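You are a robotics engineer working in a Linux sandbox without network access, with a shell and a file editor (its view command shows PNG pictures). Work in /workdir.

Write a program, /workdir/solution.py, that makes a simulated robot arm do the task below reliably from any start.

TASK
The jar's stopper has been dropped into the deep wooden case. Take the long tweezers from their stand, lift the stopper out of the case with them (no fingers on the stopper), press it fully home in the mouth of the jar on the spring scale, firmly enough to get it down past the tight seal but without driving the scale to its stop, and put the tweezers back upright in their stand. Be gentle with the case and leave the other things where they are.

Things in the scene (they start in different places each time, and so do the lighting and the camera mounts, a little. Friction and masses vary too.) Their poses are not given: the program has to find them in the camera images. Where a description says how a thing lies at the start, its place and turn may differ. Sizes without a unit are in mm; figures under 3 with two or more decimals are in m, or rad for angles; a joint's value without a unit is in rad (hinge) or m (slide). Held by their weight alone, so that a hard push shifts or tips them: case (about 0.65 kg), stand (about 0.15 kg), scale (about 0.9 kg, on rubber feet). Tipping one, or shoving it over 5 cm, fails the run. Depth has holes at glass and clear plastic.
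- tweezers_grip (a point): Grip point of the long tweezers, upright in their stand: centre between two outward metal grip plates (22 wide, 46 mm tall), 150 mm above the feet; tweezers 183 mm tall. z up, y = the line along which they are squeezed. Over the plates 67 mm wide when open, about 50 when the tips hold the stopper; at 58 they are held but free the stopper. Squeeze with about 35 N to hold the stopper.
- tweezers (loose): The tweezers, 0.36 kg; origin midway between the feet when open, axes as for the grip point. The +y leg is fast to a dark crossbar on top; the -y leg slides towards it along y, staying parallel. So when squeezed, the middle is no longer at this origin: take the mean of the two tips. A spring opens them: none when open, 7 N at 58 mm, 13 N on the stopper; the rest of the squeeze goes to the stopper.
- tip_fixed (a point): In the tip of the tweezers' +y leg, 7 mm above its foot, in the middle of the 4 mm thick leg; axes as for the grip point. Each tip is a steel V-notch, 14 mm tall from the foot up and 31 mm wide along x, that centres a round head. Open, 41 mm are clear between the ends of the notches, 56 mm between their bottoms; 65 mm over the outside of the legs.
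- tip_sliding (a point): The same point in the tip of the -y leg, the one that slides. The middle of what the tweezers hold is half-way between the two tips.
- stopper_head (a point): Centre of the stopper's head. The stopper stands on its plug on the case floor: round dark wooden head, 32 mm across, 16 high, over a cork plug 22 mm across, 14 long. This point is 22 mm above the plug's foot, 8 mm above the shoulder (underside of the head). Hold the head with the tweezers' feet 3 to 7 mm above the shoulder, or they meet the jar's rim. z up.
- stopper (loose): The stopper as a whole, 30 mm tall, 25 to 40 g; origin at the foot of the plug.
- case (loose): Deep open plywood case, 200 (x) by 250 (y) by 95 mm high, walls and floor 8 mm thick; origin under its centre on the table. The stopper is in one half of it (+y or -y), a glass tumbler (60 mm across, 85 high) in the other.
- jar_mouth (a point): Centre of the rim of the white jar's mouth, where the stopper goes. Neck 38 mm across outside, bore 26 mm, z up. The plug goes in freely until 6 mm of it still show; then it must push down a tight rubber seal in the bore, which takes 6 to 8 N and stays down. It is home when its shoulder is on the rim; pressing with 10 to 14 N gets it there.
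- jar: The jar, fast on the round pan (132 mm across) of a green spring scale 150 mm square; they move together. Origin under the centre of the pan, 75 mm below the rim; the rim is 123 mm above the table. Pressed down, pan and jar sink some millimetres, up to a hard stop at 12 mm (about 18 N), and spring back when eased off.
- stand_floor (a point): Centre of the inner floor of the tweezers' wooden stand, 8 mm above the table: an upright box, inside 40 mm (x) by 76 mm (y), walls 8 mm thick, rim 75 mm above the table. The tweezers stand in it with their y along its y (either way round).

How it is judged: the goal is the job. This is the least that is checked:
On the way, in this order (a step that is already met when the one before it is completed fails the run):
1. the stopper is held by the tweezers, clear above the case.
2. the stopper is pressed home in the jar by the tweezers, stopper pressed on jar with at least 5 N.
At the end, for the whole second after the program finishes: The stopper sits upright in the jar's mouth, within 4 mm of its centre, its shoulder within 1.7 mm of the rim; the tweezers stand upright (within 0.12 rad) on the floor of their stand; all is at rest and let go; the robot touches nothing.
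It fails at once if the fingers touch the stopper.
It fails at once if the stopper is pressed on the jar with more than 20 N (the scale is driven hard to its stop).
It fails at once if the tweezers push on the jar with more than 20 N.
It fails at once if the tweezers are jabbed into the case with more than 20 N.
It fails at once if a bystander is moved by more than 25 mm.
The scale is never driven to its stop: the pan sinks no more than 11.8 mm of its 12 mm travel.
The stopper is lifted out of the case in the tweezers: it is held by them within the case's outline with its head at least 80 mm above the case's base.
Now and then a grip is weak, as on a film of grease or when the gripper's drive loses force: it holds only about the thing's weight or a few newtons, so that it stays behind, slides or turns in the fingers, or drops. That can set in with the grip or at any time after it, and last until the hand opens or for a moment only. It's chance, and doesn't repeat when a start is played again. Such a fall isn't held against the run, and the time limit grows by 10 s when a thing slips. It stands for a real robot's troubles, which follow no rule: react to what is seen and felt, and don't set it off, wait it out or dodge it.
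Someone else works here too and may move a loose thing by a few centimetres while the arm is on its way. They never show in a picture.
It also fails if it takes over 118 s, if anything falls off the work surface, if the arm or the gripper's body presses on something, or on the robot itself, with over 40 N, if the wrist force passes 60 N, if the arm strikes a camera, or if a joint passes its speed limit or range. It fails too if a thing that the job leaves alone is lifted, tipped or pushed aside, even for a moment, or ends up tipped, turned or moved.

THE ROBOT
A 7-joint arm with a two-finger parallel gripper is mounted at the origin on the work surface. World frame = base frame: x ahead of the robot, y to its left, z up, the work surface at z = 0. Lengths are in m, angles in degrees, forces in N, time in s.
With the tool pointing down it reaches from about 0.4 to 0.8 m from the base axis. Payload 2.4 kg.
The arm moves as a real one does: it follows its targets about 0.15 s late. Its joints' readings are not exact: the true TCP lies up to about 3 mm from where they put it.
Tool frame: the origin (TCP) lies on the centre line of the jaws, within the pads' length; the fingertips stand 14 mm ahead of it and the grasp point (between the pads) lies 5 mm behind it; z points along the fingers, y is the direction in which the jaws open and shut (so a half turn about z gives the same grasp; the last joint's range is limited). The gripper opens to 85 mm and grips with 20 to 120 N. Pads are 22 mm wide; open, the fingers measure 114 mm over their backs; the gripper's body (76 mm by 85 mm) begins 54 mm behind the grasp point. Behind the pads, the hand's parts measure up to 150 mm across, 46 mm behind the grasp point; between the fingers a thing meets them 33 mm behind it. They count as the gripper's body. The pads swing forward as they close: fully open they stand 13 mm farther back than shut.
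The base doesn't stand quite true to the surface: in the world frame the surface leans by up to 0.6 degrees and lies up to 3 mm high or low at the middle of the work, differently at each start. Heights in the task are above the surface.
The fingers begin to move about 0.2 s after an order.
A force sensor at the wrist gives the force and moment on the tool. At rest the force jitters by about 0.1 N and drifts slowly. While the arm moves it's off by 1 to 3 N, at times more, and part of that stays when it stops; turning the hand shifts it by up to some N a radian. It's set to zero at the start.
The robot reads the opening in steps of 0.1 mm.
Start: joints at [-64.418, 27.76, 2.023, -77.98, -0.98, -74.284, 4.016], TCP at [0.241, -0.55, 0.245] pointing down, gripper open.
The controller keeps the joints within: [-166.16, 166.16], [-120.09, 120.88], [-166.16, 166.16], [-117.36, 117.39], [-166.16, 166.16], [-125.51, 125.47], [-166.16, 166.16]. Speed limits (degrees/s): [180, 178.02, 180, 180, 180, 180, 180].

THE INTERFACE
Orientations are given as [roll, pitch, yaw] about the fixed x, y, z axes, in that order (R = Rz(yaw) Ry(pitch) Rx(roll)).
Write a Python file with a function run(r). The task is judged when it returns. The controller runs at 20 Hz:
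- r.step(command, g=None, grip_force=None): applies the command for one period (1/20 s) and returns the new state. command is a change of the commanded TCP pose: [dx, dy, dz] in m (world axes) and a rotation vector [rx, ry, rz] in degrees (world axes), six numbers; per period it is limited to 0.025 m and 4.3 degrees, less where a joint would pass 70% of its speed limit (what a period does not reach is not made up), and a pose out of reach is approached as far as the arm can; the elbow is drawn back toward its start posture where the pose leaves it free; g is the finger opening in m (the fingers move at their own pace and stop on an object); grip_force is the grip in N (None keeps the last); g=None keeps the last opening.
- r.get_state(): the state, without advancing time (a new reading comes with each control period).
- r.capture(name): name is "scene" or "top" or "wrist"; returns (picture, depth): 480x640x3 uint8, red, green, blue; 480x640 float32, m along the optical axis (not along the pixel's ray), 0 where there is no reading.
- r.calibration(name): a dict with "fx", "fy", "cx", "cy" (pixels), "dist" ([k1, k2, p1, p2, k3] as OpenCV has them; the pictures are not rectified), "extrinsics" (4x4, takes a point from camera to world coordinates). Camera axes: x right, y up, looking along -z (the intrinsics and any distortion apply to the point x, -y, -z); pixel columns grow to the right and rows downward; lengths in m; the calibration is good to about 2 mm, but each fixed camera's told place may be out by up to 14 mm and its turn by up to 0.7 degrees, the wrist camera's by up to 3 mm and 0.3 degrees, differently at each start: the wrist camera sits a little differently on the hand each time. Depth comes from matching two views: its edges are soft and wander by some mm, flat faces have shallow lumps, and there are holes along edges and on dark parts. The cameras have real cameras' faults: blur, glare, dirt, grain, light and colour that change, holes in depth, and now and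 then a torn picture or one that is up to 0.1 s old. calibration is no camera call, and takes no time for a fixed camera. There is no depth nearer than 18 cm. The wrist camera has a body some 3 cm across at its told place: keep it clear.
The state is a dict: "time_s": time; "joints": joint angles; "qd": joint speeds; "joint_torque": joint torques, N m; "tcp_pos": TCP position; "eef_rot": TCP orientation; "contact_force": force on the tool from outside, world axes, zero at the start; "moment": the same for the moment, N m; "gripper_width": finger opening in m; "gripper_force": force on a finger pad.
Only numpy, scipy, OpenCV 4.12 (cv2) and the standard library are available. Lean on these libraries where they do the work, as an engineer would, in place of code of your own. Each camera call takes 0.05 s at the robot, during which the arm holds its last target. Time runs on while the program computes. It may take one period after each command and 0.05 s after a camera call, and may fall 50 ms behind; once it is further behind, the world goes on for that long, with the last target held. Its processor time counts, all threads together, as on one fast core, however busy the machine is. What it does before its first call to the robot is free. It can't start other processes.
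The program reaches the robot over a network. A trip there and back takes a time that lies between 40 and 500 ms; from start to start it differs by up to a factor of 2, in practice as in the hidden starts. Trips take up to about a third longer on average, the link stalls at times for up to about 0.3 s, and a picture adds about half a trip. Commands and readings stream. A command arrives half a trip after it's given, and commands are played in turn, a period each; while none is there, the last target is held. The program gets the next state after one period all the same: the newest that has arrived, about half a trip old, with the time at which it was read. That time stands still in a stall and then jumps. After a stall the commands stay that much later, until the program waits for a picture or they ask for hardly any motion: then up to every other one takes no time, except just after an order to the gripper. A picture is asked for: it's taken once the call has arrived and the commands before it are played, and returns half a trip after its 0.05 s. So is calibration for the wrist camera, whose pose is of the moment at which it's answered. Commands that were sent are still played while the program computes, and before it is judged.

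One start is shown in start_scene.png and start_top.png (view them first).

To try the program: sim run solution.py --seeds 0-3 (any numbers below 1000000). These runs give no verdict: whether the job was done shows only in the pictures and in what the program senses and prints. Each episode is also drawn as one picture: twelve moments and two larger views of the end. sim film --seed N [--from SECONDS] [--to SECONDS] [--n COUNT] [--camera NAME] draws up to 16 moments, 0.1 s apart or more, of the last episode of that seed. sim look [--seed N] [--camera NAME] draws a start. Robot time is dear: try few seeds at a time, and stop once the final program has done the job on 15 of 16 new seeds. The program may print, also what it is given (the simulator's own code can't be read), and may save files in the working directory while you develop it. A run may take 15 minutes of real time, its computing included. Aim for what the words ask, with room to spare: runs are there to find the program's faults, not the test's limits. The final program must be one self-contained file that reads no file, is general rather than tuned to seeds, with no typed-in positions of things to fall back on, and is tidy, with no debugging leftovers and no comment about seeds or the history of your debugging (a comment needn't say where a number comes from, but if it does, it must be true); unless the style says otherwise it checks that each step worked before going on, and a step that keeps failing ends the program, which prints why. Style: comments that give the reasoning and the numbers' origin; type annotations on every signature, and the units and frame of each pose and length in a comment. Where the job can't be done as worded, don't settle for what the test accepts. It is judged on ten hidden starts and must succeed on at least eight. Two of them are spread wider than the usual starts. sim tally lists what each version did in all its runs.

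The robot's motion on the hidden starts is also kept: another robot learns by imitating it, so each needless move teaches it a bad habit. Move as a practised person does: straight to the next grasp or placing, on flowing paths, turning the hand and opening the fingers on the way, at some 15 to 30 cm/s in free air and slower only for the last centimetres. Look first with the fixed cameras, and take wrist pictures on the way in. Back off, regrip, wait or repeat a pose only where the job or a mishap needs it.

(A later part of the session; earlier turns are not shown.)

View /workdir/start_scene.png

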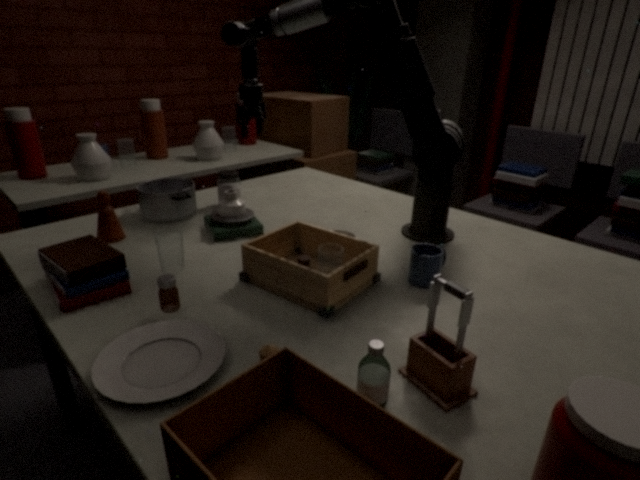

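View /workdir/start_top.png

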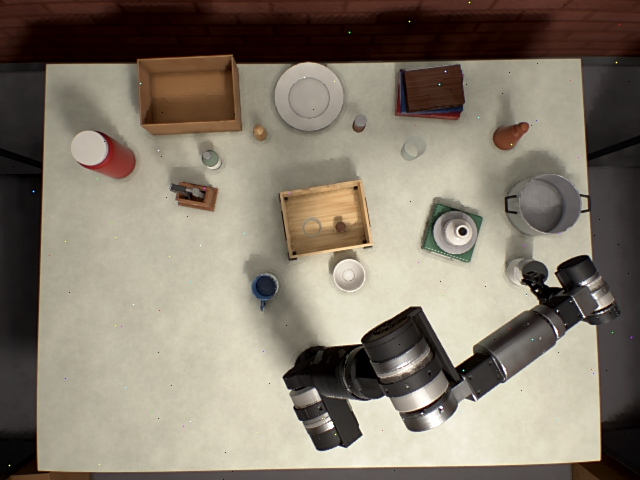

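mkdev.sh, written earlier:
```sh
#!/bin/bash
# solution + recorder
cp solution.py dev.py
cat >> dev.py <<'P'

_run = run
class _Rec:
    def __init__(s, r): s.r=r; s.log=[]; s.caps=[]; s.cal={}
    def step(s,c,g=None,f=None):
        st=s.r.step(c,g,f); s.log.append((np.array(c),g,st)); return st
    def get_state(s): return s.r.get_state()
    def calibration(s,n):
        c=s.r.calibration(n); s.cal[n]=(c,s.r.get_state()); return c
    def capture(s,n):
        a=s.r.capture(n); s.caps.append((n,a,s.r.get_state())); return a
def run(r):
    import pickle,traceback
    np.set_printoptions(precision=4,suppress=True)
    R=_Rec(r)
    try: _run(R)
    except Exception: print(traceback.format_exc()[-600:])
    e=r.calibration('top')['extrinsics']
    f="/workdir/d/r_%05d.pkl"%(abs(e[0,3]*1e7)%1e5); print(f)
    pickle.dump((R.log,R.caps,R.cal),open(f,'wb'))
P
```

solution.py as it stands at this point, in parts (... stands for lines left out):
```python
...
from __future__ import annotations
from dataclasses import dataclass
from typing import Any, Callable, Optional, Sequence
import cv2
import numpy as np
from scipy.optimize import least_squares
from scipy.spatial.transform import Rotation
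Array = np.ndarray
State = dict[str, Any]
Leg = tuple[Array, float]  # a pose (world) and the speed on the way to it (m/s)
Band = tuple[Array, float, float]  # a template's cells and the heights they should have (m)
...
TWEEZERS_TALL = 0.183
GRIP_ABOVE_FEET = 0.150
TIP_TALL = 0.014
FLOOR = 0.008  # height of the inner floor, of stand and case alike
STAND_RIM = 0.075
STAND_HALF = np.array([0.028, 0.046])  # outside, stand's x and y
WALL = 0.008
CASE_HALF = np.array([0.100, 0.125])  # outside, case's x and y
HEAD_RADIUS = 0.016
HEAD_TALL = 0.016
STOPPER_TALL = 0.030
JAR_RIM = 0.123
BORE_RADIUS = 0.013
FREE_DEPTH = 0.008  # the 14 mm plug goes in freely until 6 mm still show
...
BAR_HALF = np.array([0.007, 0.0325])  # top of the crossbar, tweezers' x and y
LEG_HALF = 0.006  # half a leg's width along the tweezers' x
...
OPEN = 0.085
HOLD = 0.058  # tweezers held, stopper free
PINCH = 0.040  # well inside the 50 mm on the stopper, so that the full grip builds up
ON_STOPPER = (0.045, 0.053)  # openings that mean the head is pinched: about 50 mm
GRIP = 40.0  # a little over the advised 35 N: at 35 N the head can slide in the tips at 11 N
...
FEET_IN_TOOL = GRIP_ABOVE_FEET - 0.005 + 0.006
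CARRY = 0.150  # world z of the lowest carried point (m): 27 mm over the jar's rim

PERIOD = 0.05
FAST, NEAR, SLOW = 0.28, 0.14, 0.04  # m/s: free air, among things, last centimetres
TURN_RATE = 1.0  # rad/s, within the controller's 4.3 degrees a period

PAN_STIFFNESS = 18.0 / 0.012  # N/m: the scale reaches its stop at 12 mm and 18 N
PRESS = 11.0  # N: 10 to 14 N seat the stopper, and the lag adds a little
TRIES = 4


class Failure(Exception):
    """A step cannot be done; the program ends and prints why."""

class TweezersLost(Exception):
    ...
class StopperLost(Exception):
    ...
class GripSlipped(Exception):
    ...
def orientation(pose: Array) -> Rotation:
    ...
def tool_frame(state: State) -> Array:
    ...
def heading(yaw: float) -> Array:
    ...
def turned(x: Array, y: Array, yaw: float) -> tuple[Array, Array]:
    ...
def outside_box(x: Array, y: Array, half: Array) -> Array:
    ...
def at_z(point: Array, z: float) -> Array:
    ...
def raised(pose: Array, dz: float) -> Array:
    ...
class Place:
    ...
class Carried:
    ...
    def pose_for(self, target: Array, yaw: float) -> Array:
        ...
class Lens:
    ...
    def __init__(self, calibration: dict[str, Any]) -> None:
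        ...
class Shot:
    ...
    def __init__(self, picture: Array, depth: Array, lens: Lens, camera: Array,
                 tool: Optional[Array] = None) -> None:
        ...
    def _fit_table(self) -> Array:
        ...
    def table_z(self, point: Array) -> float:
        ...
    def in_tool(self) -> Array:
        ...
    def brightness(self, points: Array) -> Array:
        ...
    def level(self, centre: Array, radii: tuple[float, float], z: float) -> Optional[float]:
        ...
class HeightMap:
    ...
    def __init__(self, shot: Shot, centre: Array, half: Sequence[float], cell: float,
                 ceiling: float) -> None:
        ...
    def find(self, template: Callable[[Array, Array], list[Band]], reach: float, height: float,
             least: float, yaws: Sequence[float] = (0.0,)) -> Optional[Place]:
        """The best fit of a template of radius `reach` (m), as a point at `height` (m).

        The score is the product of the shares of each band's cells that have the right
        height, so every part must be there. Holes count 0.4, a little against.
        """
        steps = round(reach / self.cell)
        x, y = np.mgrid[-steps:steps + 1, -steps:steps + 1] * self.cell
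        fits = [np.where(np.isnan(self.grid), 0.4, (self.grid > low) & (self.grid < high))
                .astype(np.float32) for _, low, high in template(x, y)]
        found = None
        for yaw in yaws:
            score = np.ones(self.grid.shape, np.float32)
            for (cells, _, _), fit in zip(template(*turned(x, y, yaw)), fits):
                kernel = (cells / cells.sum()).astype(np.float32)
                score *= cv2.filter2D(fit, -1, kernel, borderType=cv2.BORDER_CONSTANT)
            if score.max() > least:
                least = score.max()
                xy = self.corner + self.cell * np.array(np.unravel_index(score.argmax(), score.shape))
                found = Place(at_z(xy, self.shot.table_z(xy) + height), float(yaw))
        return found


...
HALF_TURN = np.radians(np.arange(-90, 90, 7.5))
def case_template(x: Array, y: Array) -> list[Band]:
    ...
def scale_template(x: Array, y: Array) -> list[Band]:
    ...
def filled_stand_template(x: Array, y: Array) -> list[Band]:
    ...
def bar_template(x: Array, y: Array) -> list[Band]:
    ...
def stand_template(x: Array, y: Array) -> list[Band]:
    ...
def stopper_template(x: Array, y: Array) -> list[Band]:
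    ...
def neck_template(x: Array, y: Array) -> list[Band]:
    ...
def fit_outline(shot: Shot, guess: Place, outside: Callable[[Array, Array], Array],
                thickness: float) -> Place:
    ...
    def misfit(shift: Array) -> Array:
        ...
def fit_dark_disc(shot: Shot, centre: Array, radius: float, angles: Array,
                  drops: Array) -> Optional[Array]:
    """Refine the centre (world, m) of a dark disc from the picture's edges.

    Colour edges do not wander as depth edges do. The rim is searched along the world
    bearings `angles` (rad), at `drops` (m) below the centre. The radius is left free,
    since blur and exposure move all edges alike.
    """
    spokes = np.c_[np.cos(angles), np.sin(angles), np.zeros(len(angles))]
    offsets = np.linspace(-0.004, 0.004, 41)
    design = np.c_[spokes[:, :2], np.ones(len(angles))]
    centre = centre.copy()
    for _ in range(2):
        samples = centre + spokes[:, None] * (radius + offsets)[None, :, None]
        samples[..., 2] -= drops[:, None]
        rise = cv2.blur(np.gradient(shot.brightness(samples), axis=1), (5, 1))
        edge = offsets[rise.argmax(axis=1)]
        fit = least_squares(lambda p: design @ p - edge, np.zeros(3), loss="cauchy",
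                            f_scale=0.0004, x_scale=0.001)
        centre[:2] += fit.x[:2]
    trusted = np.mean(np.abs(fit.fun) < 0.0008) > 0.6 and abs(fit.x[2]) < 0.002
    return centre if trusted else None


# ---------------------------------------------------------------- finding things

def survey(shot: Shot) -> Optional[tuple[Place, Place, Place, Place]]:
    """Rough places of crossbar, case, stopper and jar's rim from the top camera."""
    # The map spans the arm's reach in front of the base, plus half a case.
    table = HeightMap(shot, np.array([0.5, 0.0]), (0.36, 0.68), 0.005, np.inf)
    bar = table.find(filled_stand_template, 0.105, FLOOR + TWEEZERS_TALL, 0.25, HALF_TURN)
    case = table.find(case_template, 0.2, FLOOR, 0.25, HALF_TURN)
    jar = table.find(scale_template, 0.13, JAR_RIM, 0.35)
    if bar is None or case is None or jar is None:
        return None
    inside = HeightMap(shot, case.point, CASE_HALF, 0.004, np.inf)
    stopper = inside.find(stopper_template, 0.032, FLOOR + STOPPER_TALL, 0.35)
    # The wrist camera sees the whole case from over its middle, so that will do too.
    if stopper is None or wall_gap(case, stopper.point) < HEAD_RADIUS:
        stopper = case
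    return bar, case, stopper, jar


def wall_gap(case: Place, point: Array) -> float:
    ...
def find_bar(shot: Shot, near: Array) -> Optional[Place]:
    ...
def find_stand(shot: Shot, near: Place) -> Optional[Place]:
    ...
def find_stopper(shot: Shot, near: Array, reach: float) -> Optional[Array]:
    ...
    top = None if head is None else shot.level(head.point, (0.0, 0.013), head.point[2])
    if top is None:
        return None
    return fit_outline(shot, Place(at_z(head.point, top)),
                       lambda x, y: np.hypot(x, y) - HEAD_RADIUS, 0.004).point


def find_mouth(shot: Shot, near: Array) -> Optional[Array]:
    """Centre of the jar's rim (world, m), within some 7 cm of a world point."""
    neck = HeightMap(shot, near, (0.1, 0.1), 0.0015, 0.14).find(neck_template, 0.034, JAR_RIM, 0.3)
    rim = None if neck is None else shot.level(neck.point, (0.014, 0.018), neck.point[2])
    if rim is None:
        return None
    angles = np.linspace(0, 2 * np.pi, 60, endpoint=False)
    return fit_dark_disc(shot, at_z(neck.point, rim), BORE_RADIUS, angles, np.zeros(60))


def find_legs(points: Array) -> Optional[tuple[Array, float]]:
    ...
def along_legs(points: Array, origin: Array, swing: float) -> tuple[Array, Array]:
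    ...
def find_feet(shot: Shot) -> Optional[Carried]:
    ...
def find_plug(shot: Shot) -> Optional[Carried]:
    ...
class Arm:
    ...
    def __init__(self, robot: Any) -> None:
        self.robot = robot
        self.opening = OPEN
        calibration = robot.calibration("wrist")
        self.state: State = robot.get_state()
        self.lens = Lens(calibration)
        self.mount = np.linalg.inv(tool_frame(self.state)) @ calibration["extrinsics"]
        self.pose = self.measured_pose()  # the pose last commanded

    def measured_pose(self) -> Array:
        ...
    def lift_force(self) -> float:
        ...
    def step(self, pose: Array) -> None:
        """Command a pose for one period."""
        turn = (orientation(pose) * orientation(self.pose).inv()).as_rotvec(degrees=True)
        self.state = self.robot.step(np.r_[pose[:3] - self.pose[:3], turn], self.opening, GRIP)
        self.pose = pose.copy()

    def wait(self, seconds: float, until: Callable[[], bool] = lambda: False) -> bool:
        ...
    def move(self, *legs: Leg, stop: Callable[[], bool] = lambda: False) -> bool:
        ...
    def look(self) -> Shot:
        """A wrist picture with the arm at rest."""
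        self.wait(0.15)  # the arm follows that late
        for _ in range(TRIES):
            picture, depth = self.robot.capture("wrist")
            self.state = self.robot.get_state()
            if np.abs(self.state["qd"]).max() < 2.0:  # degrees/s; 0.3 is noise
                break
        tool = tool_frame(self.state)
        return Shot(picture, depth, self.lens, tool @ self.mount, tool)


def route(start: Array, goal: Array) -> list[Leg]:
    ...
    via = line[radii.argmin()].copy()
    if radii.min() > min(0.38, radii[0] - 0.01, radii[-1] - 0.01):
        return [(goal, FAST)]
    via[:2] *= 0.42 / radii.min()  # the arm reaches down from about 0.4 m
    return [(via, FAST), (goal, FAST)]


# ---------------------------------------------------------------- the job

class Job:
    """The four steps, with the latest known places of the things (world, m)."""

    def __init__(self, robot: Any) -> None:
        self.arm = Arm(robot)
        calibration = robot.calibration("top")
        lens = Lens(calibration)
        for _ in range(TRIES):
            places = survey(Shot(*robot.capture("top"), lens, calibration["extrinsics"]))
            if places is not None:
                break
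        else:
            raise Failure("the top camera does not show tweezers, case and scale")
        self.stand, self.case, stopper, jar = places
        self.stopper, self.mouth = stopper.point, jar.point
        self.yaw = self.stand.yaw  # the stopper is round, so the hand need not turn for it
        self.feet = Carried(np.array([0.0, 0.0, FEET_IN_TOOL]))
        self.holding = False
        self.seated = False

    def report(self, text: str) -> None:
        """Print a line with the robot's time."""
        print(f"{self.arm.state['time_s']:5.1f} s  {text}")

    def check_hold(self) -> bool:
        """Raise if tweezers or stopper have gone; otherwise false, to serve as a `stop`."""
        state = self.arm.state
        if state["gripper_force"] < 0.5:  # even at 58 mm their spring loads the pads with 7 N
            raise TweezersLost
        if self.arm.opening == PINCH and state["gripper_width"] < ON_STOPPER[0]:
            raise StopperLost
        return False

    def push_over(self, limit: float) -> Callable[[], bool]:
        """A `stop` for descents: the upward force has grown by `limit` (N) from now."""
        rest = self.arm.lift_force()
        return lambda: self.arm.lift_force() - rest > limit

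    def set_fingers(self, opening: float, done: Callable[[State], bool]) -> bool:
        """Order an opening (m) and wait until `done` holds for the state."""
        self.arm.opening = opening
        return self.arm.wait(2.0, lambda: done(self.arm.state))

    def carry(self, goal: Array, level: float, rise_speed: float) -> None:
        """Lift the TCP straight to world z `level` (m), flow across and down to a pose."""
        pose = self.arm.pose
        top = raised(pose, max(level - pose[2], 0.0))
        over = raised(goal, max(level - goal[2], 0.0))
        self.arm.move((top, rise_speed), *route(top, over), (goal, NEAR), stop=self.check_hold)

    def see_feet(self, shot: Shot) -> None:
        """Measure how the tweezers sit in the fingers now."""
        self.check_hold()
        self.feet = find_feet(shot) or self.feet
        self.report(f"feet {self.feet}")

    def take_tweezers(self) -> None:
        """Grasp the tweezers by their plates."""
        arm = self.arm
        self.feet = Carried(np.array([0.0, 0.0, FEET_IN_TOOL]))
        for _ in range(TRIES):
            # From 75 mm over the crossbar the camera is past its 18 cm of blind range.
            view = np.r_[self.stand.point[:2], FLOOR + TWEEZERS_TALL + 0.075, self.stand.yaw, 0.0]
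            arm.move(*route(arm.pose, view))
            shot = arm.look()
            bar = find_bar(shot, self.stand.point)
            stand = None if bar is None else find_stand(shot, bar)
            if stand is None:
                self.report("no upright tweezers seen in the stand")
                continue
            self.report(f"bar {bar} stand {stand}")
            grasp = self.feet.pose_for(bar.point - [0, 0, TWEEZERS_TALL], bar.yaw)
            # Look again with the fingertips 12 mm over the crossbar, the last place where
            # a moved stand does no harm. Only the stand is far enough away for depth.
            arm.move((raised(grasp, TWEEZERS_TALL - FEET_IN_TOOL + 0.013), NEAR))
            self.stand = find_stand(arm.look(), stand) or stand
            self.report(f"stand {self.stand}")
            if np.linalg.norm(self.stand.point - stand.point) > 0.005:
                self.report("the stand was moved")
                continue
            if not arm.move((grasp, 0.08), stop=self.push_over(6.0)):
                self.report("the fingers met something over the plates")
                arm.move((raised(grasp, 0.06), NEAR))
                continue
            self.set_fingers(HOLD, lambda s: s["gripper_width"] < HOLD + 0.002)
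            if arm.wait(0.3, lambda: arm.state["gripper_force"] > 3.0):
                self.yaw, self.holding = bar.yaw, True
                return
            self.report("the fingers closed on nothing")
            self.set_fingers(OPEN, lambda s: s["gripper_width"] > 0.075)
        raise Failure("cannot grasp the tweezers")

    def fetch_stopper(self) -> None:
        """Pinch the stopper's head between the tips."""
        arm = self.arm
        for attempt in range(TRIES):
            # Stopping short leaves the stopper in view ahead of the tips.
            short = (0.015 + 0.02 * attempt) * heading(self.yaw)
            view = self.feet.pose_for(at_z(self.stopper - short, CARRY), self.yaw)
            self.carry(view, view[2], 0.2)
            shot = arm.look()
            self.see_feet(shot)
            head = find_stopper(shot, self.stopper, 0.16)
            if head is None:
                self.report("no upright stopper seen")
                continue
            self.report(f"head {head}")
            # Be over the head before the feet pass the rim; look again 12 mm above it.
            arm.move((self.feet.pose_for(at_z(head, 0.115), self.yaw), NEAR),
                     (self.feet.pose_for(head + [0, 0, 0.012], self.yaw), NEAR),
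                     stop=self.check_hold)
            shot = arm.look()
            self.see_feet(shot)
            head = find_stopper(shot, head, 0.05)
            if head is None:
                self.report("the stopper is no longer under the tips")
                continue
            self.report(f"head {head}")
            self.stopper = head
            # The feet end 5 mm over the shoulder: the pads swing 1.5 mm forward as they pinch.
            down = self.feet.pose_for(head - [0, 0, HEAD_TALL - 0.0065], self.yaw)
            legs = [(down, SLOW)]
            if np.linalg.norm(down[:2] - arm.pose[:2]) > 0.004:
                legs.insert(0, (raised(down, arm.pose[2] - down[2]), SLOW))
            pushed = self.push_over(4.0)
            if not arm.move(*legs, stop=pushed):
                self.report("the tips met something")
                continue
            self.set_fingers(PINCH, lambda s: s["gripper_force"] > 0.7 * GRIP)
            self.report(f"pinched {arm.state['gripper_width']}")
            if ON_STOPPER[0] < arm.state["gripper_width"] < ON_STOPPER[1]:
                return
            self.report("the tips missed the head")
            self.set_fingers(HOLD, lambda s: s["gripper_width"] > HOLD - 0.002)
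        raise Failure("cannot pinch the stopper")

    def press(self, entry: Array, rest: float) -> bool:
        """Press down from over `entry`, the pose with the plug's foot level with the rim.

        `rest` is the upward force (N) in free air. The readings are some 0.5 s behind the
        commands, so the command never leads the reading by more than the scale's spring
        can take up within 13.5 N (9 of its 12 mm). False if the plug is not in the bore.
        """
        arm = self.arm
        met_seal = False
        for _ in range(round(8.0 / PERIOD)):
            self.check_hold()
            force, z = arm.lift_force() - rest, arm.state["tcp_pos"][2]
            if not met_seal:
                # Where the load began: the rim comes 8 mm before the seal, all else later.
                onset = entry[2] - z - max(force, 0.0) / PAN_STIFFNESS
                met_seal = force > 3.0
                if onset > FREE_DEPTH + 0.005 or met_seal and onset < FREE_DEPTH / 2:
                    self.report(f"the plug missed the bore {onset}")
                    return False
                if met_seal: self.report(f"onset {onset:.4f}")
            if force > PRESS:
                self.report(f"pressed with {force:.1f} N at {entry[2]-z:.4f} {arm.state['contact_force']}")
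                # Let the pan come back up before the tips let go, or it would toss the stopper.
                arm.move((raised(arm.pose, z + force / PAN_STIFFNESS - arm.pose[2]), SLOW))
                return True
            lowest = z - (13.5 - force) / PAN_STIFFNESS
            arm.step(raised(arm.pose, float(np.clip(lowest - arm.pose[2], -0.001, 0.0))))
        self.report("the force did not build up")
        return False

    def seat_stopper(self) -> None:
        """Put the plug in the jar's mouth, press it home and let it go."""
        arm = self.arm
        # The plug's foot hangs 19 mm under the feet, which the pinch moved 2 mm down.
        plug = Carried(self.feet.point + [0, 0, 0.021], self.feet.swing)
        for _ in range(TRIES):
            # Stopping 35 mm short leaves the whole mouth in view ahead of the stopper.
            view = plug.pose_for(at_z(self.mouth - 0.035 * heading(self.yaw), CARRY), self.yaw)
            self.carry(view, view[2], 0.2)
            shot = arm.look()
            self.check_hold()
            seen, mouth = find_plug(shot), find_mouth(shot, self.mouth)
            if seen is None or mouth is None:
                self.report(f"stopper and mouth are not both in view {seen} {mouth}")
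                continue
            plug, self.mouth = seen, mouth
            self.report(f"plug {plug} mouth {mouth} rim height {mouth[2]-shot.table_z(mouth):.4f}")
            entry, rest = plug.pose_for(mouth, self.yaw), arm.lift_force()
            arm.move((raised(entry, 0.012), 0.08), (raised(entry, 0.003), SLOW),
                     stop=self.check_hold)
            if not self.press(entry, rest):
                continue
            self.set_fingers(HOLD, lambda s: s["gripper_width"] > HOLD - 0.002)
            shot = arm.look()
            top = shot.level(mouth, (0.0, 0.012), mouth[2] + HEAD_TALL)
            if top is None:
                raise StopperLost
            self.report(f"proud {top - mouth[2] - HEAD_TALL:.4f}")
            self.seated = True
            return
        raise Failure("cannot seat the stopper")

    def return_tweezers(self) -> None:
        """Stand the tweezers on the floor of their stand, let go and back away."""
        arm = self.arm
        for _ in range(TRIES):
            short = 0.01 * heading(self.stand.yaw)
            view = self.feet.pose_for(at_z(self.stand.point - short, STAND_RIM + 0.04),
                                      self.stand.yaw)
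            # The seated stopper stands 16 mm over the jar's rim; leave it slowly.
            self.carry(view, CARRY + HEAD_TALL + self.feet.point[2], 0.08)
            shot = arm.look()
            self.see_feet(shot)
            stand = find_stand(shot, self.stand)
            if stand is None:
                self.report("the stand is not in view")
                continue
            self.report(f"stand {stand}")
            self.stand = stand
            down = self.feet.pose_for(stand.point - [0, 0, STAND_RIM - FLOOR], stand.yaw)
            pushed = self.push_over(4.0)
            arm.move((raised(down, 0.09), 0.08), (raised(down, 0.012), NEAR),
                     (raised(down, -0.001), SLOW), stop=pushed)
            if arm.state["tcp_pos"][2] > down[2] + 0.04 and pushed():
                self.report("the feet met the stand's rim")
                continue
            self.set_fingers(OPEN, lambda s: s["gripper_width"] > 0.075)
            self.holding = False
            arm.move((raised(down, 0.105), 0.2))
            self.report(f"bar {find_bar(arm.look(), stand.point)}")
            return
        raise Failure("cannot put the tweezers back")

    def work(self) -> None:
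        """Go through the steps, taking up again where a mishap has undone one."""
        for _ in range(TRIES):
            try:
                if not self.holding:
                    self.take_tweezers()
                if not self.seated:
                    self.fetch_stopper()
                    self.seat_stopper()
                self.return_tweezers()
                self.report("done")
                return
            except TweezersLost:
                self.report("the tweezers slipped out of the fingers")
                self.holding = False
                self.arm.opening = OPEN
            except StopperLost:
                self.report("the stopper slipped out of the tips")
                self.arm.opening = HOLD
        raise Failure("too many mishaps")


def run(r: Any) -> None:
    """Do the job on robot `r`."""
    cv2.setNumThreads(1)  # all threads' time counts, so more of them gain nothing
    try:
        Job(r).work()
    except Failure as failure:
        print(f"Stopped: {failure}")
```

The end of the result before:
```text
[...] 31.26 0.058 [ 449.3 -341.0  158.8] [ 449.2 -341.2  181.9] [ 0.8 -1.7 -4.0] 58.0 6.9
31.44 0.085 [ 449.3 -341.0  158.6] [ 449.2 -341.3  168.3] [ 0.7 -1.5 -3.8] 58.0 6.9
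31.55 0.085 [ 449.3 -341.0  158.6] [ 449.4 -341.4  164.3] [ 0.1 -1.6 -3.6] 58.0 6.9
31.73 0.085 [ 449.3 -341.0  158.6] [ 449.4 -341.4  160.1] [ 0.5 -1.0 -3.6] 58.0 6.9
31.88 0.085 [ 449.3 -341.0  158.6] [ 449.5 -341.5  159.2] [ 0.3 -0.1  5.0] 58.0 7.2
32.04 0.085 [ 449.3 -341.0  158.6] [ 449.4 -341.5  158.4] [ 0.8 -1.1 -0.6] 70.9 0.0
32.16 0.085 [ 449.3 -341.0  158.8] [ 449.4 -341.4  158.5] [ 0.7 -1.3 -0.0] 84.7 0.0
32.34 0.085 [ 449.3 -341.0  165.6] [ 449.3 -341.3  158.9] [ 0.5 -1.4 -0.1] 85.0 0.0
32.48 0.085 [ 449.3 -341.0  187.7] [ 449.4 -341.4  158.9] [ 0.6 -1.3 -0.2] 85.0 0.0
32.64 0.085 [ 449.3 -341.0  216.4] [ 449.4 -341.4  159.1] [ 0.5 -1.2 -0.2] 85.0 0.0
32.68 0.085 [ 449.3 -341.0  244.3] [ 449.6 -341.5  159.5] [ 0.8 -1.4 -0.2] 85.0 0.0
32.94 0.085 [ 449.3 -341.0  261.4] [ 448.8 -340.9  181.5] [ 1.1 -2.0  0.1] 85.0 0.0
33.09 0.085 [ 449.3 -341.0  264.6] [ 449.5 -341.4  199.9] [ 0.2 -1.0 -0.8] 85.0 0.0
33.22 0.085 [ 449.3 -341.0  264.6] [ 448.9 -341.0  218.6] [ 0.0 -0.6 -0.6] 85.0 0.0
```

```bash
cd /workdir; python3 - <<'E'
s=open('solution.py').read()
s=s[:s.index('# ---------------------------------------------------------------- the job')]
def rep(a,b):
    global s
    assert a in s,a
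    s=s.replace(a,b)
rep('''        self.opening = OPEN
        calibration''','''        self.opening, self.grip = OPEN, GRIP  # m, N
        calibration''')
rep('self.opening, GRIP)','self.opening,\n                                     self.grip)')
rep('''        tool = tool_frame(self.state)
''','''        # The controller drops what a period cannot reach; the arm itself settles within 2 mm.
        if np.linalg.norm(self.state["tcp_pos"] - self.pose[:3]) > 0.005:
            self.pose = self.measured_pose()
        tool = tool_frame(self.state)
''')
rep('''def find_mouth(''','''def clear_yaw(shot: Shot, head: Array, yaw: float) -> float:
    """The hand's yaw (rad) nearest to `yaw` at which the tips fit between head and walls."""
    tall = shot.points[(shot.heights > 0.05) & (shot.heights < 0.1), :2] - head[:2]
    tall = tall[np.hypot(*tall.T) < 0.04]
    if len(tall) < 30:
        return yaw
    turns = np.radians(sorted(range(-90, 90, 10), key=abs))
    gaps = [np.percentile(outside_box(*turned(*tall.T, yaw + t), TIPS_HALF), 5) for t in turns]
    return yaw + float(turns[np.minimum(gaps, 0.004).argmax()])  # the first with 4 mm to spare


def lean_of(bar: Place, stand: Place) -> float:
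    """The tweezers' lean (rad) toward their +x, if they rest against the stand's rim."""
    offset = float((bar.point - stand.point) @ heading(bar.yaw))
    touch = STAND_HALF[0] - WALL - LEG_HALF  # the legs' middle when they touch the rim
    if abs(offset) < touch:
        return 0.0
    return float(np.arctan((offset - np.copysign(touch, offset)) / (bar.point - stand.point)[2]))


def find_mouth(''')
rep('''CASE_HALF =''','''TIPS_HALF = np.array([0.0155, 0.028])  # over both tips, tweezers' x and y, at 58 mm
CASE_HALF =''')
rep('''PRESS = 11.0''','''PRESS_CAP = 13.5  # N: 9 mm of the pan's travel
PRESS = 11.0''')
s+='''# ---------------------------------------------------------------- the job

class Job:
    """The job's steps, with the latest known places of the things (world, m)."""

    def __init__(self, robot: Any) -> None:
        self.arm = Arm(robot)
        calibration = robot.calibration("top")
        lens = Lens(calibration)
        for _ in range(TRIES):
            places = survey(Shot(*robot.capture("top"), lens, calibration["extrinsics"]))
            if places is not None:
                break
        else:
            raise Failure("the top camera does not show tweezers, case and scale")
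        self.stand, self.stopper, self.mouth = places
        self.yaw = self.stand.yaw  # the stopper is round, so the hand need not turn for it
        self.feet = Carried(np.array([0.0, 0.0, FEET_IN_TOOL]))
        self.holding = False
        self.seal_moved = False
        self.seated = False

    def report(self, text: str) -> None:
        """Print a line with the robot's time."""
        print(f"{self.arm.state['time_s']:5.1f} s  {text}")

    def check_hold(self) -> bool:
        """Raise if tweezers or stopper have gone; otherwise false, to serve as a `stop`."""
        state = self.arm.state
        if state["gripper_force"] < 0.5:  # even at 58 mm their spring loads the pads with 7 N
            raise TweezersLost
        if self.arm.opening == PINCH and state["gripper_width"] < ON_STOPPER[0]:
            raise StopperLost
        return False

    def push_over(self, limit: float) -> Callable[[], bool]:
        """A `stop` for descents: the upward force has grown by `limit` (N) from now."""
        rest = self.arm.lift_force()
        return lambda: self.arm.lift_force() - rest > limit

    def open_to(self, opening: float) -> None:
        """Open the fingers (m) and wait until they are nearly there."""
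        arm = self.arm
        arm.opening = opening
        if not arm.wait(2.0, lambda: arm.state["gripper_width"] > opening - 0.004):
            raise Failure("the fingers do not open")

    def pinch(self, head: Array, grip: float) -> bool:
        """Lower the tips round the head (its top: world, m) and squeeze with `grip` (N)."""
        arm = self.arm
        # The feet end 5 mm over the shoulder: the pads swing 1.5 mm forward as they pinch.
        down = self.feet.pose_for(head - [0, 0, HEAD_TALL - 0.0065], self.yaw)
        legs = [(down, SLOW)]
        if np.linalg.norm(down[:2] - arm.pose[:2]) > 0.004:  # the tips have 5 mm of play
            legs.insert(0, (raised(down, arm.pose[2] - down[2]), SLOW))
        if not arm.move(*legs, stop=self.push_over(4.0)):
            self.report("the tips met something")
            return False
        arm.opening, arm.grip = PINCH, grip
        arm.wait(2.0, lambda: arm.state["gripper_force"] > 0.7 * grip)
        if ON_STOPPER[0] < arm.state["gripper_width"] < ON_STOPPER[1]:
            return True
        self.report("the tips did not close on the head")
        self.open_to(HOLD)
        return False

    def carry(self, goal: Array, level: float, rise_speed: float) -> None:
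        """Lift the TCP straight to world z `level` (m), flow across and down to a pose."""
        pose = self.arm.pose
        top = raised(pose, max(level - pose[2], 0.0))
        over = raised(goal, max(level - goal[2], 0.0))
        self.arm.move((top, rise_speed), *route(top, over), (goal, NEAR), stop=self.check_hold)

    def look_with_feet(self) -> Shot:
        """A wrist picture, from which also the tweezers' seat in the fingers is renewed."""
        shot = self.arm.look()
        self.check_hold()
        self.feet = find_feet(shot) or self.feet
        self.report(f"DBG feet {self.feet}")
        return shot

    def take_tweezers(self) -> None:
        """Grasp the tweezers by their plates."""
        arm = self.arm
        for _ in range(TRIES):
            # From 75 mm over the crossbar the camera is past its 18 cm of blind range.
            view = np.r_[self.stand.point[:2], FLOOR + TWEEZERS_TALL + 0.075, self.stand.yaw, 0.0]
            clear = raised(arm.pose, max(view[2] - 0.03 - arm.pose[2], 0.0))
            arm.move((clear, NEAR), *route(clear, view))
            shot = arm.look()
            bar = find_bar(shot, self.stand.point)
            stand = None if bar is None else find_stand(shot, bar)
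            if stand is None:
                self.report("no tweezers seen in the stand")
                continue
            grasp = np.r_[bar.point, bar.yaw, lean_of(bar, stand)]
            up = np.r_[orientation(grasp).apply([0, 0, -1]), 0, 0]
            # Look again with the fingertips 12 mm over the crossbar, the last place where
            # a moved stand does no harm. Only the stand is far enough away for depth.
            hover = grasp + 0.013 * up
            grasp -= (TWEEZERS_TALL - FEET_IN_TOOL) * up
            arm.move((hover, NEAR))
            self.stand = find_stand(arm.look(), stand) or stand
            self.report(f"DBG bar {bar} {(self.stand.point-stand.point)}")
            if np.linalg.norm(self.stand.point - stand.point) > 0.006:
                self.report("the stand was moved")
                continue
            if not arm.move((grasp, 0.08), stop=self.push_over(6.0)):
                self.report("the fingers met something over the plates")
                continue
            arm.opening, arm.grip = HOLD, GRIP
            if arm.wait(2.0, lambda: arm.state["gripper_width"] < HOLD + 0.002
                        and arm.state["gripper_force"] > 3.0):
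                self.feet = Carried(np.array([0.0, 0.0, FEET_IN_TOOL]))
                self.yaw, self.holding = bar.yaw, True
                self.report("tweezers grasped")
                return
            self.report("the fingers did not close on the plates")
            self.open_to(OPEN)
        raise Failure("cannot grasp the tweezers")

    def fetch_stopper(self) -> None:
        """Pinch the stopper's head between the tips."""
        arm = self.arm
        for attempt in range(TRIES):
            # Stopping short leaves the stopper in view ahead of the tips.
            short = (0.015 + 0.02 * attempt) * heading(self.yaw)
            view = self.feet.pose_for(at_z(self.stopper - short, CARRY), self.yaw)
            self.carry(view, view[2], 0.2)
            shot = self.look_with_feet()
            # Beyond this the pads have lost half the plates, or the press would fold the grip.
            if self.feet.point[2] > FEET_IN_TOOL + 0.015 or abs(self.feet.swing) > 0.12:
                raise GripSlipped
            head = find_stopper(shot, self.stopper, 0.16)
            if head is None:
                self.report("no upright stopper seen")
                continue
            self.stopper, self.yaw = head, clear_yaw(shot, head, self.yaw)
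            # Be over the head before the feet pass the 95 mm rim; look again 12 mm above it.
            arm.move((self.feet.pose_for(at_z(head, 0.115), self.yaw), NEAR),
                     (self.feet.pose_for(head + [0, 0, 0.012], self.yaw), NEAR),
                     stop=self.check_hold)
            head = find_stopper(self.look_with_feet(), head, 0.05)
            if head is None:
                self.report("the stopper is no longer under the tips")
                continue
            self.report(f"DBG head {head} {head-self.stopper}")
            self.stopper = head
            if self.pinch(head, GRIP):
                self.report("stopper pinched")
                return
        raise Failure("cannot pinch the stopper")

    def press(self, entry: Array) -> bool:
        """Press the stopper down and ease off again; false if the plug is not in the bore.

        `entry` is the pose with the plug's foot level with the rim. Readings are some
        0.5 s behind the commands, so the command never leads the reading by more than
        the scale's spring can take up within PRESS_CAP, however late the link is.
        """
        arm = self.arm
        rest = arm.lift_force()
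        # The load must begin where the seal is: the rim comes 8 mm sooner, all else later.
        latest = (STOPPER_TALL - HEAD_TALL if self.seal_moved else FREE_DEPTH) + 0.004
        met_seal = False
        for _ in range(round(10.0 / PERIOD)):
            self.check_hold()
            force, z = arm.lift_force() - rest, arm.state["tcp_pos"][2]
            if z > entry[2] + 0.002:  # still in free air: follow the sensor's offset
                rest += 0.3 * force
            if not met_seal:
                onset = entry[2] - z - max(force, 0.0) / PAN_STIFFNESS
                met_seal = force > 3.0
                if onset > latest or met_seal and onset < FREE_DEPTH / 2:
                    self.report(f"the plug missed the bore (load from {onset * 1e3:.0f} mm down)")
                    return False
                if met_seal: self.report(f"DBG onset {onset:.4f}")
            self.seal_moved |= met_seal
            if force > PRESS:
                self.report(f"pressed with {force:.1f} N")
                self.report(f"DBG {entry[2]-z:.4f}")
                # Let the pan come back up before the tips let go, or it would toss the stopper.
                arm.move((raised(arm.pose, z + force / PAN_STIFFNESS - arm.pose[2]), SLOW))
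                return True
            lowest = z - (PRESS_CAP - force) / PAN_STIFFNESS
            arm.step(raised(arm.pose, float(np.clip(lowest - arm.pose[2], -0.001, 0.0))))
        self.report("the force did not build up")
        return met_seal

    def insert_stopper(self) -> None:
        """Carry the stopper to the jar, put its plug in the bore and press it down."""
        arm = self.arm
        # The plug's foot hangs 19 mm under the feet, which the pinch moved 2 mm down.
        plug = Carried(self.feet.point + [0, 0, 0.021], self.feet.swing)
        for _ in range(TRIES + 1):
            # Stopping 35 mm short leaves the whole mouth in view ahead of the stopper.
            view = plug.pose_for(at_z(self.mouth - 0.035 * heading(self.yaw), CARRY), self.yaw)
            self.carry(view, view[2], 0.2)
            shot = arm.look()
            self.check_hold()
            seen, mouth = find_plug(shot), find_mouth(shot, self.mouth)
            if seen is None or mouth is None:
                self.report("stopper and mouth are not both in view")
                continue
            plug, self.mouth = seen, mouth
            self.report(f"DBG plug {plug} mouth {mouth}")
            entry = plug.pose_for(mouth, self.yaw)
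            arm.move((raised(entry, 0.012), 0.08), (raised(entry, 0.003), SLOW),
                     stop=self.check_hold)
            if self.press(entry):
                return
        raise Failure("cannot get the plug into the jar")

    def release_stopper(self) -> None:
        """Let the stopper go and see that it is home; press again if it stands proud."""
        for _ in range(TRIES):
            self.open_to(HOLD)
            home = self.mouth[2] + HEAD_TALL
            top = self.look_with_feet().level(self.mouth, (0.0, 0.012), home)
            if top is None:
                raise StopperLost
            proud = top - home
            self.report(f"the shoulder is {proud * 1e3:.1f} mm over the rim")
            if proud < 0.0017:
                self.seated = True
                return
            # The head must have slid up in the tips: take it anew and squeeze harder.
            if self.pinch(at_z(self.mouth, top), 1.5 * GRIP):
                self.press(raised(self.arm.pose, STOPPER_TALL - HEAD_TALL - proud))
        raise Failure("the stopper does not go home")

    def return_tweezers(self) -> bool:
        """Stand the tweezers in their stand and back away; true if they stay upright."""
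        arm = self.arm
        for _ in range(TRIES):
            short = 0.01 * heading(self.stand.yaw)
            view = self.feet.pose_for(at_z(self.stand.point - short, STAND_RIM + 0.04),
                                      self.stand.yaw)
            # The seated stopper stands 16 mm over the jar's rim; leave it slowly.
            self.carry(view, CARRY + HEAD_TALL + self.feet.point[2], 0.08)
            stand = find_stand(self.look_with_feet(), self.stand)
            if stand is None:
                self.report("the stand is not in view")
                continue
            self.stand = stand
            down = self.feet.pose_for(stand.point - [0, 0, STAND_RIM - FLOOR], stand.yaw)
            pushed = self.push_over(4.0)
            arm.move((raised(down, 0.09), 0.08), (raised(down, 0.012), NEAR), (down, SLOW),
                     stop=pushed)
            if pushed() and arm.state["tcp_pos"][2] > down[2] + 0.04:
                self.report("the feet met the stand's rim")
                continue
            self.open_to(OPEN)
            self.holding = False
            arm.move((raised(down, 0.075 + TWEEZERS_TALL - self.feet.point[2]), 0.2))
            bar = find_bar(arm.look(), stand.point)
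            self.report(f"DBG bar {bar} {bar.point-stand.point}")
            return bar is not None and lean_of(bar, stand) == 0.0
        raise Failure("cannot put the tweezers back")

    def work(self) -> None:
        """Go through the steps, taking up again where a mishap has undone one."""
        for _ in range(TRIES + 1):
            try:
                if not self.holding:
                    self.take_tweezers()
                if not self.seated:
                    self.fetch_stopper()
                    self.insert_stopper()
                    self.release_stopper()
                if self.return_tweezers():
                    self.report("done: the stopper is home and the tweezers are in their stand")
                    return
                self.report("the tweezers do not stand upright")
            except GripSlipped:
                self.report("the tweezers have shifted in the fingers; taking them anew")
                self.return_tweezers()
            except TweezersLost:
                self.report("the tweezers slipped out of the fingers")
                self.holding = False
                self.open_to(OPEN)
            except StopperLost:
                self.report("the stopper slipped out of the tips")
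                self.open_to(HOLD)
        raise Failure("too many mishaps")


def run(r: Any) -> None:
    """Do the job on robot `r`."""
    cv2.setNumThreads(1)  # all threads' time counts, so more of them gain nothing
    try:
        Job(r).work()
    except Failure as failure:
        print(f"Stopped: {failure}")
'''
rep('Optional[tuple[Place, Place, Place, Place]]','Optional[tuple[Place, Array, Array]]')
rep('Rough places of crossbar, case, stopper and jar\'s rim from','Rough places (world, m) of the crossbar, the stopper and the jar\'s rim from')
rep('return bar, case, stopper, jar','return bar, stopper.point, jar.point')
open('solution.py','w').write(s)
E
./mkdev.sh; sim run dev.py --seeds 11-22 > o.log; grep -vE "DBG (feet|bar|plug|head)|drawn|printed" o.log| cut -c1-250 
```

```text
seed 11: ran (34.65 s, 0.82 s of it while the program computed)
  peaks (forces smoothed over 0.04 s; joint_speed as a share of its limit): {'wrist_N': 11.9, 'joint_speed': 0.2}
      8.8 s  tweezers grasped
     15.6 s  stopper pinched
     21.2 s  DBG onset 0.0071
     22.7 s  pressed with 11.0 N
     22.7 s  DBG 0.0209
     24.5 s  the shoulder is 0.4 mm over the rim
     33.1 s  done: the stopper is home and the tweezers are in their stand
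    /workdir/d/r_09730.pkl
seed 12: ran (30.95 s, 0.85 s of it while the program computed)
  peaks (forces smoothed over 0.04 s; joint_speed as a share of its limit): {'wrist_N': 14.89, 'joint_speed': 0.23}
      6.3 s  tweezers grasped
     12.9 s  stopper pinched
     18.2 s  DBG onset 0.0071
     19.3 s  pressed with 11.0 N
     19.3 s  DBG 0.0208
     21.0 s  the shoulder is 0.7 mm over the rim
     29.5 s  done: the stopper is home and the tweezers are in their stand
    /workdir/d/r_23770.pkl
seed 13: ran (35.04 s, 0.92 s of it while the program computed)
  peaks (forces smoothed over 0.04 s; joint_speed as a share of its limit): {'wrist_N': 12.74, 'joint_speed': 0.2}
      7.0 s  tweezers grasped
     13.5 s  stopper pinched
     20.4 s  DBG onset 0.0078
     22.2 s  pressed with 11.1 N
     22.2 s  DBG 0.0209
     24.6 s  the shoulder is 0.5 mm over the rim
     33.5 s  done: the stopper is home and the tweezers are in their stand
    /workdir/d/r_06843.pkl
seed 14: ran (31.95 s, 0.87 s of it while the program computed)
  peaks (forces smoothed over 0.04 s; joint_speed as a share of its limit): {'wrist_N': 12.61, 'joint_speed': 0.19}
      8.8 s  tweezers grasped
     14.8 s  stopper pinched
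     19.7 s  DBG onset 0.0073
     21.0 s  pressed with 11.0 N
     21.0 s  DBG 0.0207
     22.6 s  the shoulder is 0.8 mm over the rim
     30.4 s  done: the stopper is home and the tweezers are in their stand
    /workdir/d/r_90403.pkl
seed 15: ran (34.9 s, 0.89 s of it while the program computed)
  peaks (forces smoothed over 0.04 s; joint_speed as a share of its limit): {'wrist_N': 9.49, 'joint_speed': 0.22}
      9.3 s  tweezers grasped
     16.0 s  stopper pinched
     21.6 s  DBG onset 0.0070
     22.8 s  pressed with 11.0 N
     22.8 s  DBG 0.0207
     24.6 s  the shoulder is 0.9 mm over the rim
     33.4 s  done: the stopper is home and the tweezers are in their stand
    /workdir/d/r_92649.pkl
seed 16: ran (30.34 s, 0.88 s of it while the program computed)
  peaks (forces smoothed over 0.04 s; joint_speed as a share of its limit): {'wrist_N': 12.78, 'joint_speed': 0.21}
      6.8 s  tweezers grasped
     12.9 s  stopper pinched
     18.2 s  DBG onset 0.0076
     19.4 s  pressed with 11.1 N
     19.4 s  DBG 0.0213
     21.2 s  the shoulder is 0.5 mm over the rim
     28.8 s  done: the stopper is home and the tweezers are in their stand
    /workdir/d/r_29448.pkl
seed 17: ran (34.53 s, 0.92 s of it while the program computed)
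  peaks (forces smoothed over 0.04 s; joint_speed as a share of its limit): {'wrist_N': 12.47, 'joint_speed': 0.21}
      9.0 s  tweezers grasped
     15.6 s  stopper pinched
     21.3 s  DBG onset 0.0073
     22.5 s  pressed with 11.1 N
     22.5 s  DBG 0.0208
     24.2 s  the shoulder is 0.8 mm over the rim
     33.0 s  done: the stopper is home and the tweezers are in their stand
    /workdir/d/r_42072.pkl
seed 18: ran (33.72 s, 1.02 s of it while the program computed)
  peaks (forces smoothed over 0.04 s; joint_speed as a share of its limit): {'wrist_N': 10.2, 'joint_speed': 0.27}
      9.2 s  tweezers grasped
     15.2 s  stopper pinched
     20.5 s  DBG onset 0.0068
     22.4 s  pressed with 11.2 N
     22.4 s  DBG 0.0254
     24.0 s  the shoulder is 1.2 mm over the rim
     32.2 s  done: the stopper is home and the tweezers are in their stand
    /workdir/d/r_85218.pkl
seed 19: ran (35.13 s, 0.82 s of it while the program computed)
  peaks (forces smoothed over 0.04 s; joint_speed as a share of its limit): {'wrist_N': 10.5, 'joint_speed': 0.2}
      9.6 s  tweezers grasped
     16.2 s  stopper pinched
     21.6 s  DBG onset 0.0074
     23.2 s  pressed with 11.1 N
     23.2 s  DBG 0.0211
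     25.0 s  the shoulder is 0.6 mm over the rim
     33.6 s  done: the stopper is home and the tweezers are in their stand
    /workdir/d/r_44064.pkl
seed 20: ran (32.56 s, 0.89 s of it while the program computed)
  peaks (forces smoothed over 0.04 s; joint_speed as a share of its limit): {'wrist_N': 11.51, 'joint_speed': 0.2}; upsets: ['scale was moved 26 mm at 2.8 s']
      8.8 s  tweezers grasped
     14.7 s  stopper pinched
     20.0 s  DBG onset 0.0073
     21.7 s  pressed with 11.3 N
     21.7 s  DBG 0.0223
     23.5 s  the shoulder is 0.5 mm over the rim
     31.0 s  done: the stopper is home and the tweezers are in their stand
    /workdir/d/r_81536.pkl
seed 21: ran (34.04 s, 0.86 s of it while the program computed)
  peaks (forces smoothed over 0.04 s; joint_speed as a share of its limit): {'wrist_N': 12.0, 'joint_speed': 0.27}
      8.9 s  tweezers grasped
     15.9 s  stopper pinched
     20.8 s  DBG onset 0.0072
     22.3 s  pressed with 11.0 N
     22.3 s  DBG 0.0207
     24.0 s  the shoulder is 0.9 mm over the rim
     32.5 s  done: the stopper is home and the tweezers are in their stand
    /workdir/d/r_75808.pkl
seed 22: ran (37.77 s, 0.91 s of it while the program computed)
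  peaks (forces smoothed over 0.04 s; joint_speed as a share of its limit): {'wrist_N': 12.01, 'joint_speed': 0.22}
      9.8 s  tweezers grasped
     16.9 s  stopper pinched
     23.4 s  DBG onset 0.0071
     25.0 s  pressed with 11.2 N
     25.0 s  DBG 0.0205
     27.2 s  the shoulder is 0.7 mm over the rim
     36.2 s  done: the stopper is home and the tweezers are in their stand
    /workdir/d/r_36765.pkl
12 run
```

```bash
cd /workdir; cat > mg.py <<'E'
import pickle,glob,numpy as np,cv2,collections,inspect
src=open('solution.py').read().replace("        return found\n","        SC[template.__name__].append(least if found else 0)\n        return found\n").replace("    return centre if trusted else None","    SC['disc%d'%len(angles)].append(np.mean(np.abs(fit.fun) < 0.0008));SC['dr%d'%len(angles)].append(fit.x[2]*1e3)\n    return centre if trusted else None")
open('_s.py','w').write(src+"\nimport collections\nSC=collections.defaultdict(list)\n")
from _s import *
np.set_printoptions(precision=2,suppress=True,linewidth=200)
rng=np.random.default_rng(0);E=collections.defaultdict(list)
def spoil(a,fr):
    im,d=a;n=cv2.GaussianBlur(rng.normal(size=d.shape).astype('f4'),(0,0),3);d=d*(n>np.quantile(n,fr))
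    return np.clip(im*.3+rng.normal(0,3,im.shape),0,255).astype('u1'),d
keep=None
for f in sorted(glob.glob('d/r_*.pkl')):
    log,caps,cal=pickle.load(open(f,'rb'))
    if len(caps)!=9: continue
    c=cal['top'][0];survey(Shot(*caps[0][1],Lens(c),c['extrinsics']))
    c,s=cal['wrist'];L=Lens(c);M=np.linalg.inv(tool_frame(s))@c['extrinsics']
    def allf(sp):
        S=[Shot(*(spoil(a,.35) if sp else a),L,tool_frame(s)@M,tool_frame(s)) for n,a,s in caps[1:]];p=[x.tool[:3,3] for x in S];o={}
        b=find_bar(S[0],p[0]);o['bar']=b
        if b is None: b=Place(p[0],np.arctan2(S[0].tool[1,0],S[0].tool[0,0]))
        o['st0']=find_stand(S[0],b);o['st1']=find_stand(S[1],b);o['st2']=find_stand(S[6],b)
        o['f1']=find_feet(S[2]);o['f2']=find_feet(S[3]);o['f3']=find_feet(S[5]);o['f4']=find_feet(S[6]);o['h1']=find_stopper(S[2],p[2],.16);o['h2']=find_stopper(S[3],p[3],.05)
        o['plug']=find_plug(S[4]);o['mouth']=find_mouth(S[4],p[4]+[.035,0,0])
        return {k:getattr(v,'point',v) for k,v in o.items()}
    a=allf(0);sv={k:len(v) for k,v in SC.items()};b=allf(1)
    for k in list(SC): E['sp_'+k]+=SC[k][sv.get(k,0):];del SC[k][sv.get(k,0):]
    for k in a: E[k].append(np.nan if b[k] is None else np.linalg.norm(a[k]-b[k])*1e3)
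    E['f3-f2'].append(np.linalg.norm(a['f3']-a['f2'])*1e3);E['st1-st0'].append(np.linalg.norm(a['st1']-a['st0'])*1e3)
for k,v in {**SC,**E}.items():
    if len(v):print(k,len(v),np.nanpercentile(v,[0,10,50,90,100]),'none',np.isnan(v).sum())
E
python3 mg.py
```

```bash
cd /workdir; ls -t pics | head -3; cp $(ls pics/film_*_18.png) F.png
```

View /workdir/F.png

```text
filled_stand_template 10 [0.57 0.6  0.76 0.81 0.82] none 0
case_template 10 [0.58 0.59 0.67 0.79 0.84] none 0
scale_template 10 [0.76 0.83 0.96 0.99 1.  ] none 0
stopper_template 30 [0.66 0.68 0.97 1.   1.  ] none 0
bar_template 10 [0.71 0.72 0.77 0.79 0.8 ] none 0
stand_template 30 [0.28 0.32 0.4  0.52 0.53] none 0
disc40 10 [0.65 0.74 0.95 1.   1.  ] none 0
dr40 10 [-1.15 -1.03 -0.7  -0.59 -0.54] none 0
neck_template 10 [0.8  0.81 0.93 0.95 0.96] none 0
disc60 10 [0.73 0.81 0.98 1.   1.  ] none 0
dr60 10 [-1.11 -1.07 -0.97 -0.8  -0.67] none 0
sp_stopper_template 20 [0.5  0.52 0.66 0.78 0.81] none 0
sp_bar_template 10 [0.54 0.56 0.61 0.68 0.68] none 0
sp_stand_template 30 [0.   0.22 0.29 0.36 0.43] none 0
sp_disc40 10 [0.45 0.63 0.85 0.98 1.  ] none 0
sp_dr40 10 [-1.   -0.93 -0.63 -0.14  0.96] none 0
sp_neck_template 10 [0.57 0.58 0.62 0.71 0.75] none 0
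sp_disc60 10 [0.67 0.77 0.92 0.97 1.  ] none 0
sp_dr60 10 [-1.09 -0.97 -0.92 -0.85 -0.77] none 0
bar 10 [0.06 0.06 0.22 0.33 0.34] none 0
st0 10 [0.09 0.1  0.19 0.23 0.34] none 0
st1 10 [0.12 0.13 0.16 0.23 0.24] none 1
st2 10 [0.07 0.12 0.22 0.27 0.37] none 0
f1 10 [0.21 0.27 0.37 0.57 0.69] none 0
f2 10 [0.14 0.2  0.45 0.57 0.68] none 1
f3 10 [0.19 0.21 0.41 1.09 1.82] none 0
f4 10 [0.09 0.13 0.45 1.22 1.25] none 0
h1 10 [0.16 0.17 0.61 1.37 1.97] none 0
h2 10 [0.18 0.2  0.32 0.46 0.46] none 0
plug 10 [0.11 0.12 0.47 2.39 6.14] none 0
mouth 10 [0.08 0.08 0.21 0.43 0.95] none 0
f3-f2 10 [0.12 0.24 0.41 0.52 0.56] none 0
st1-st0 10 [0.56 0.61 1.14 2.49 2.56] none 0
```

```text
film_39_22.png
film_39_21.png
film_39_20.png
```

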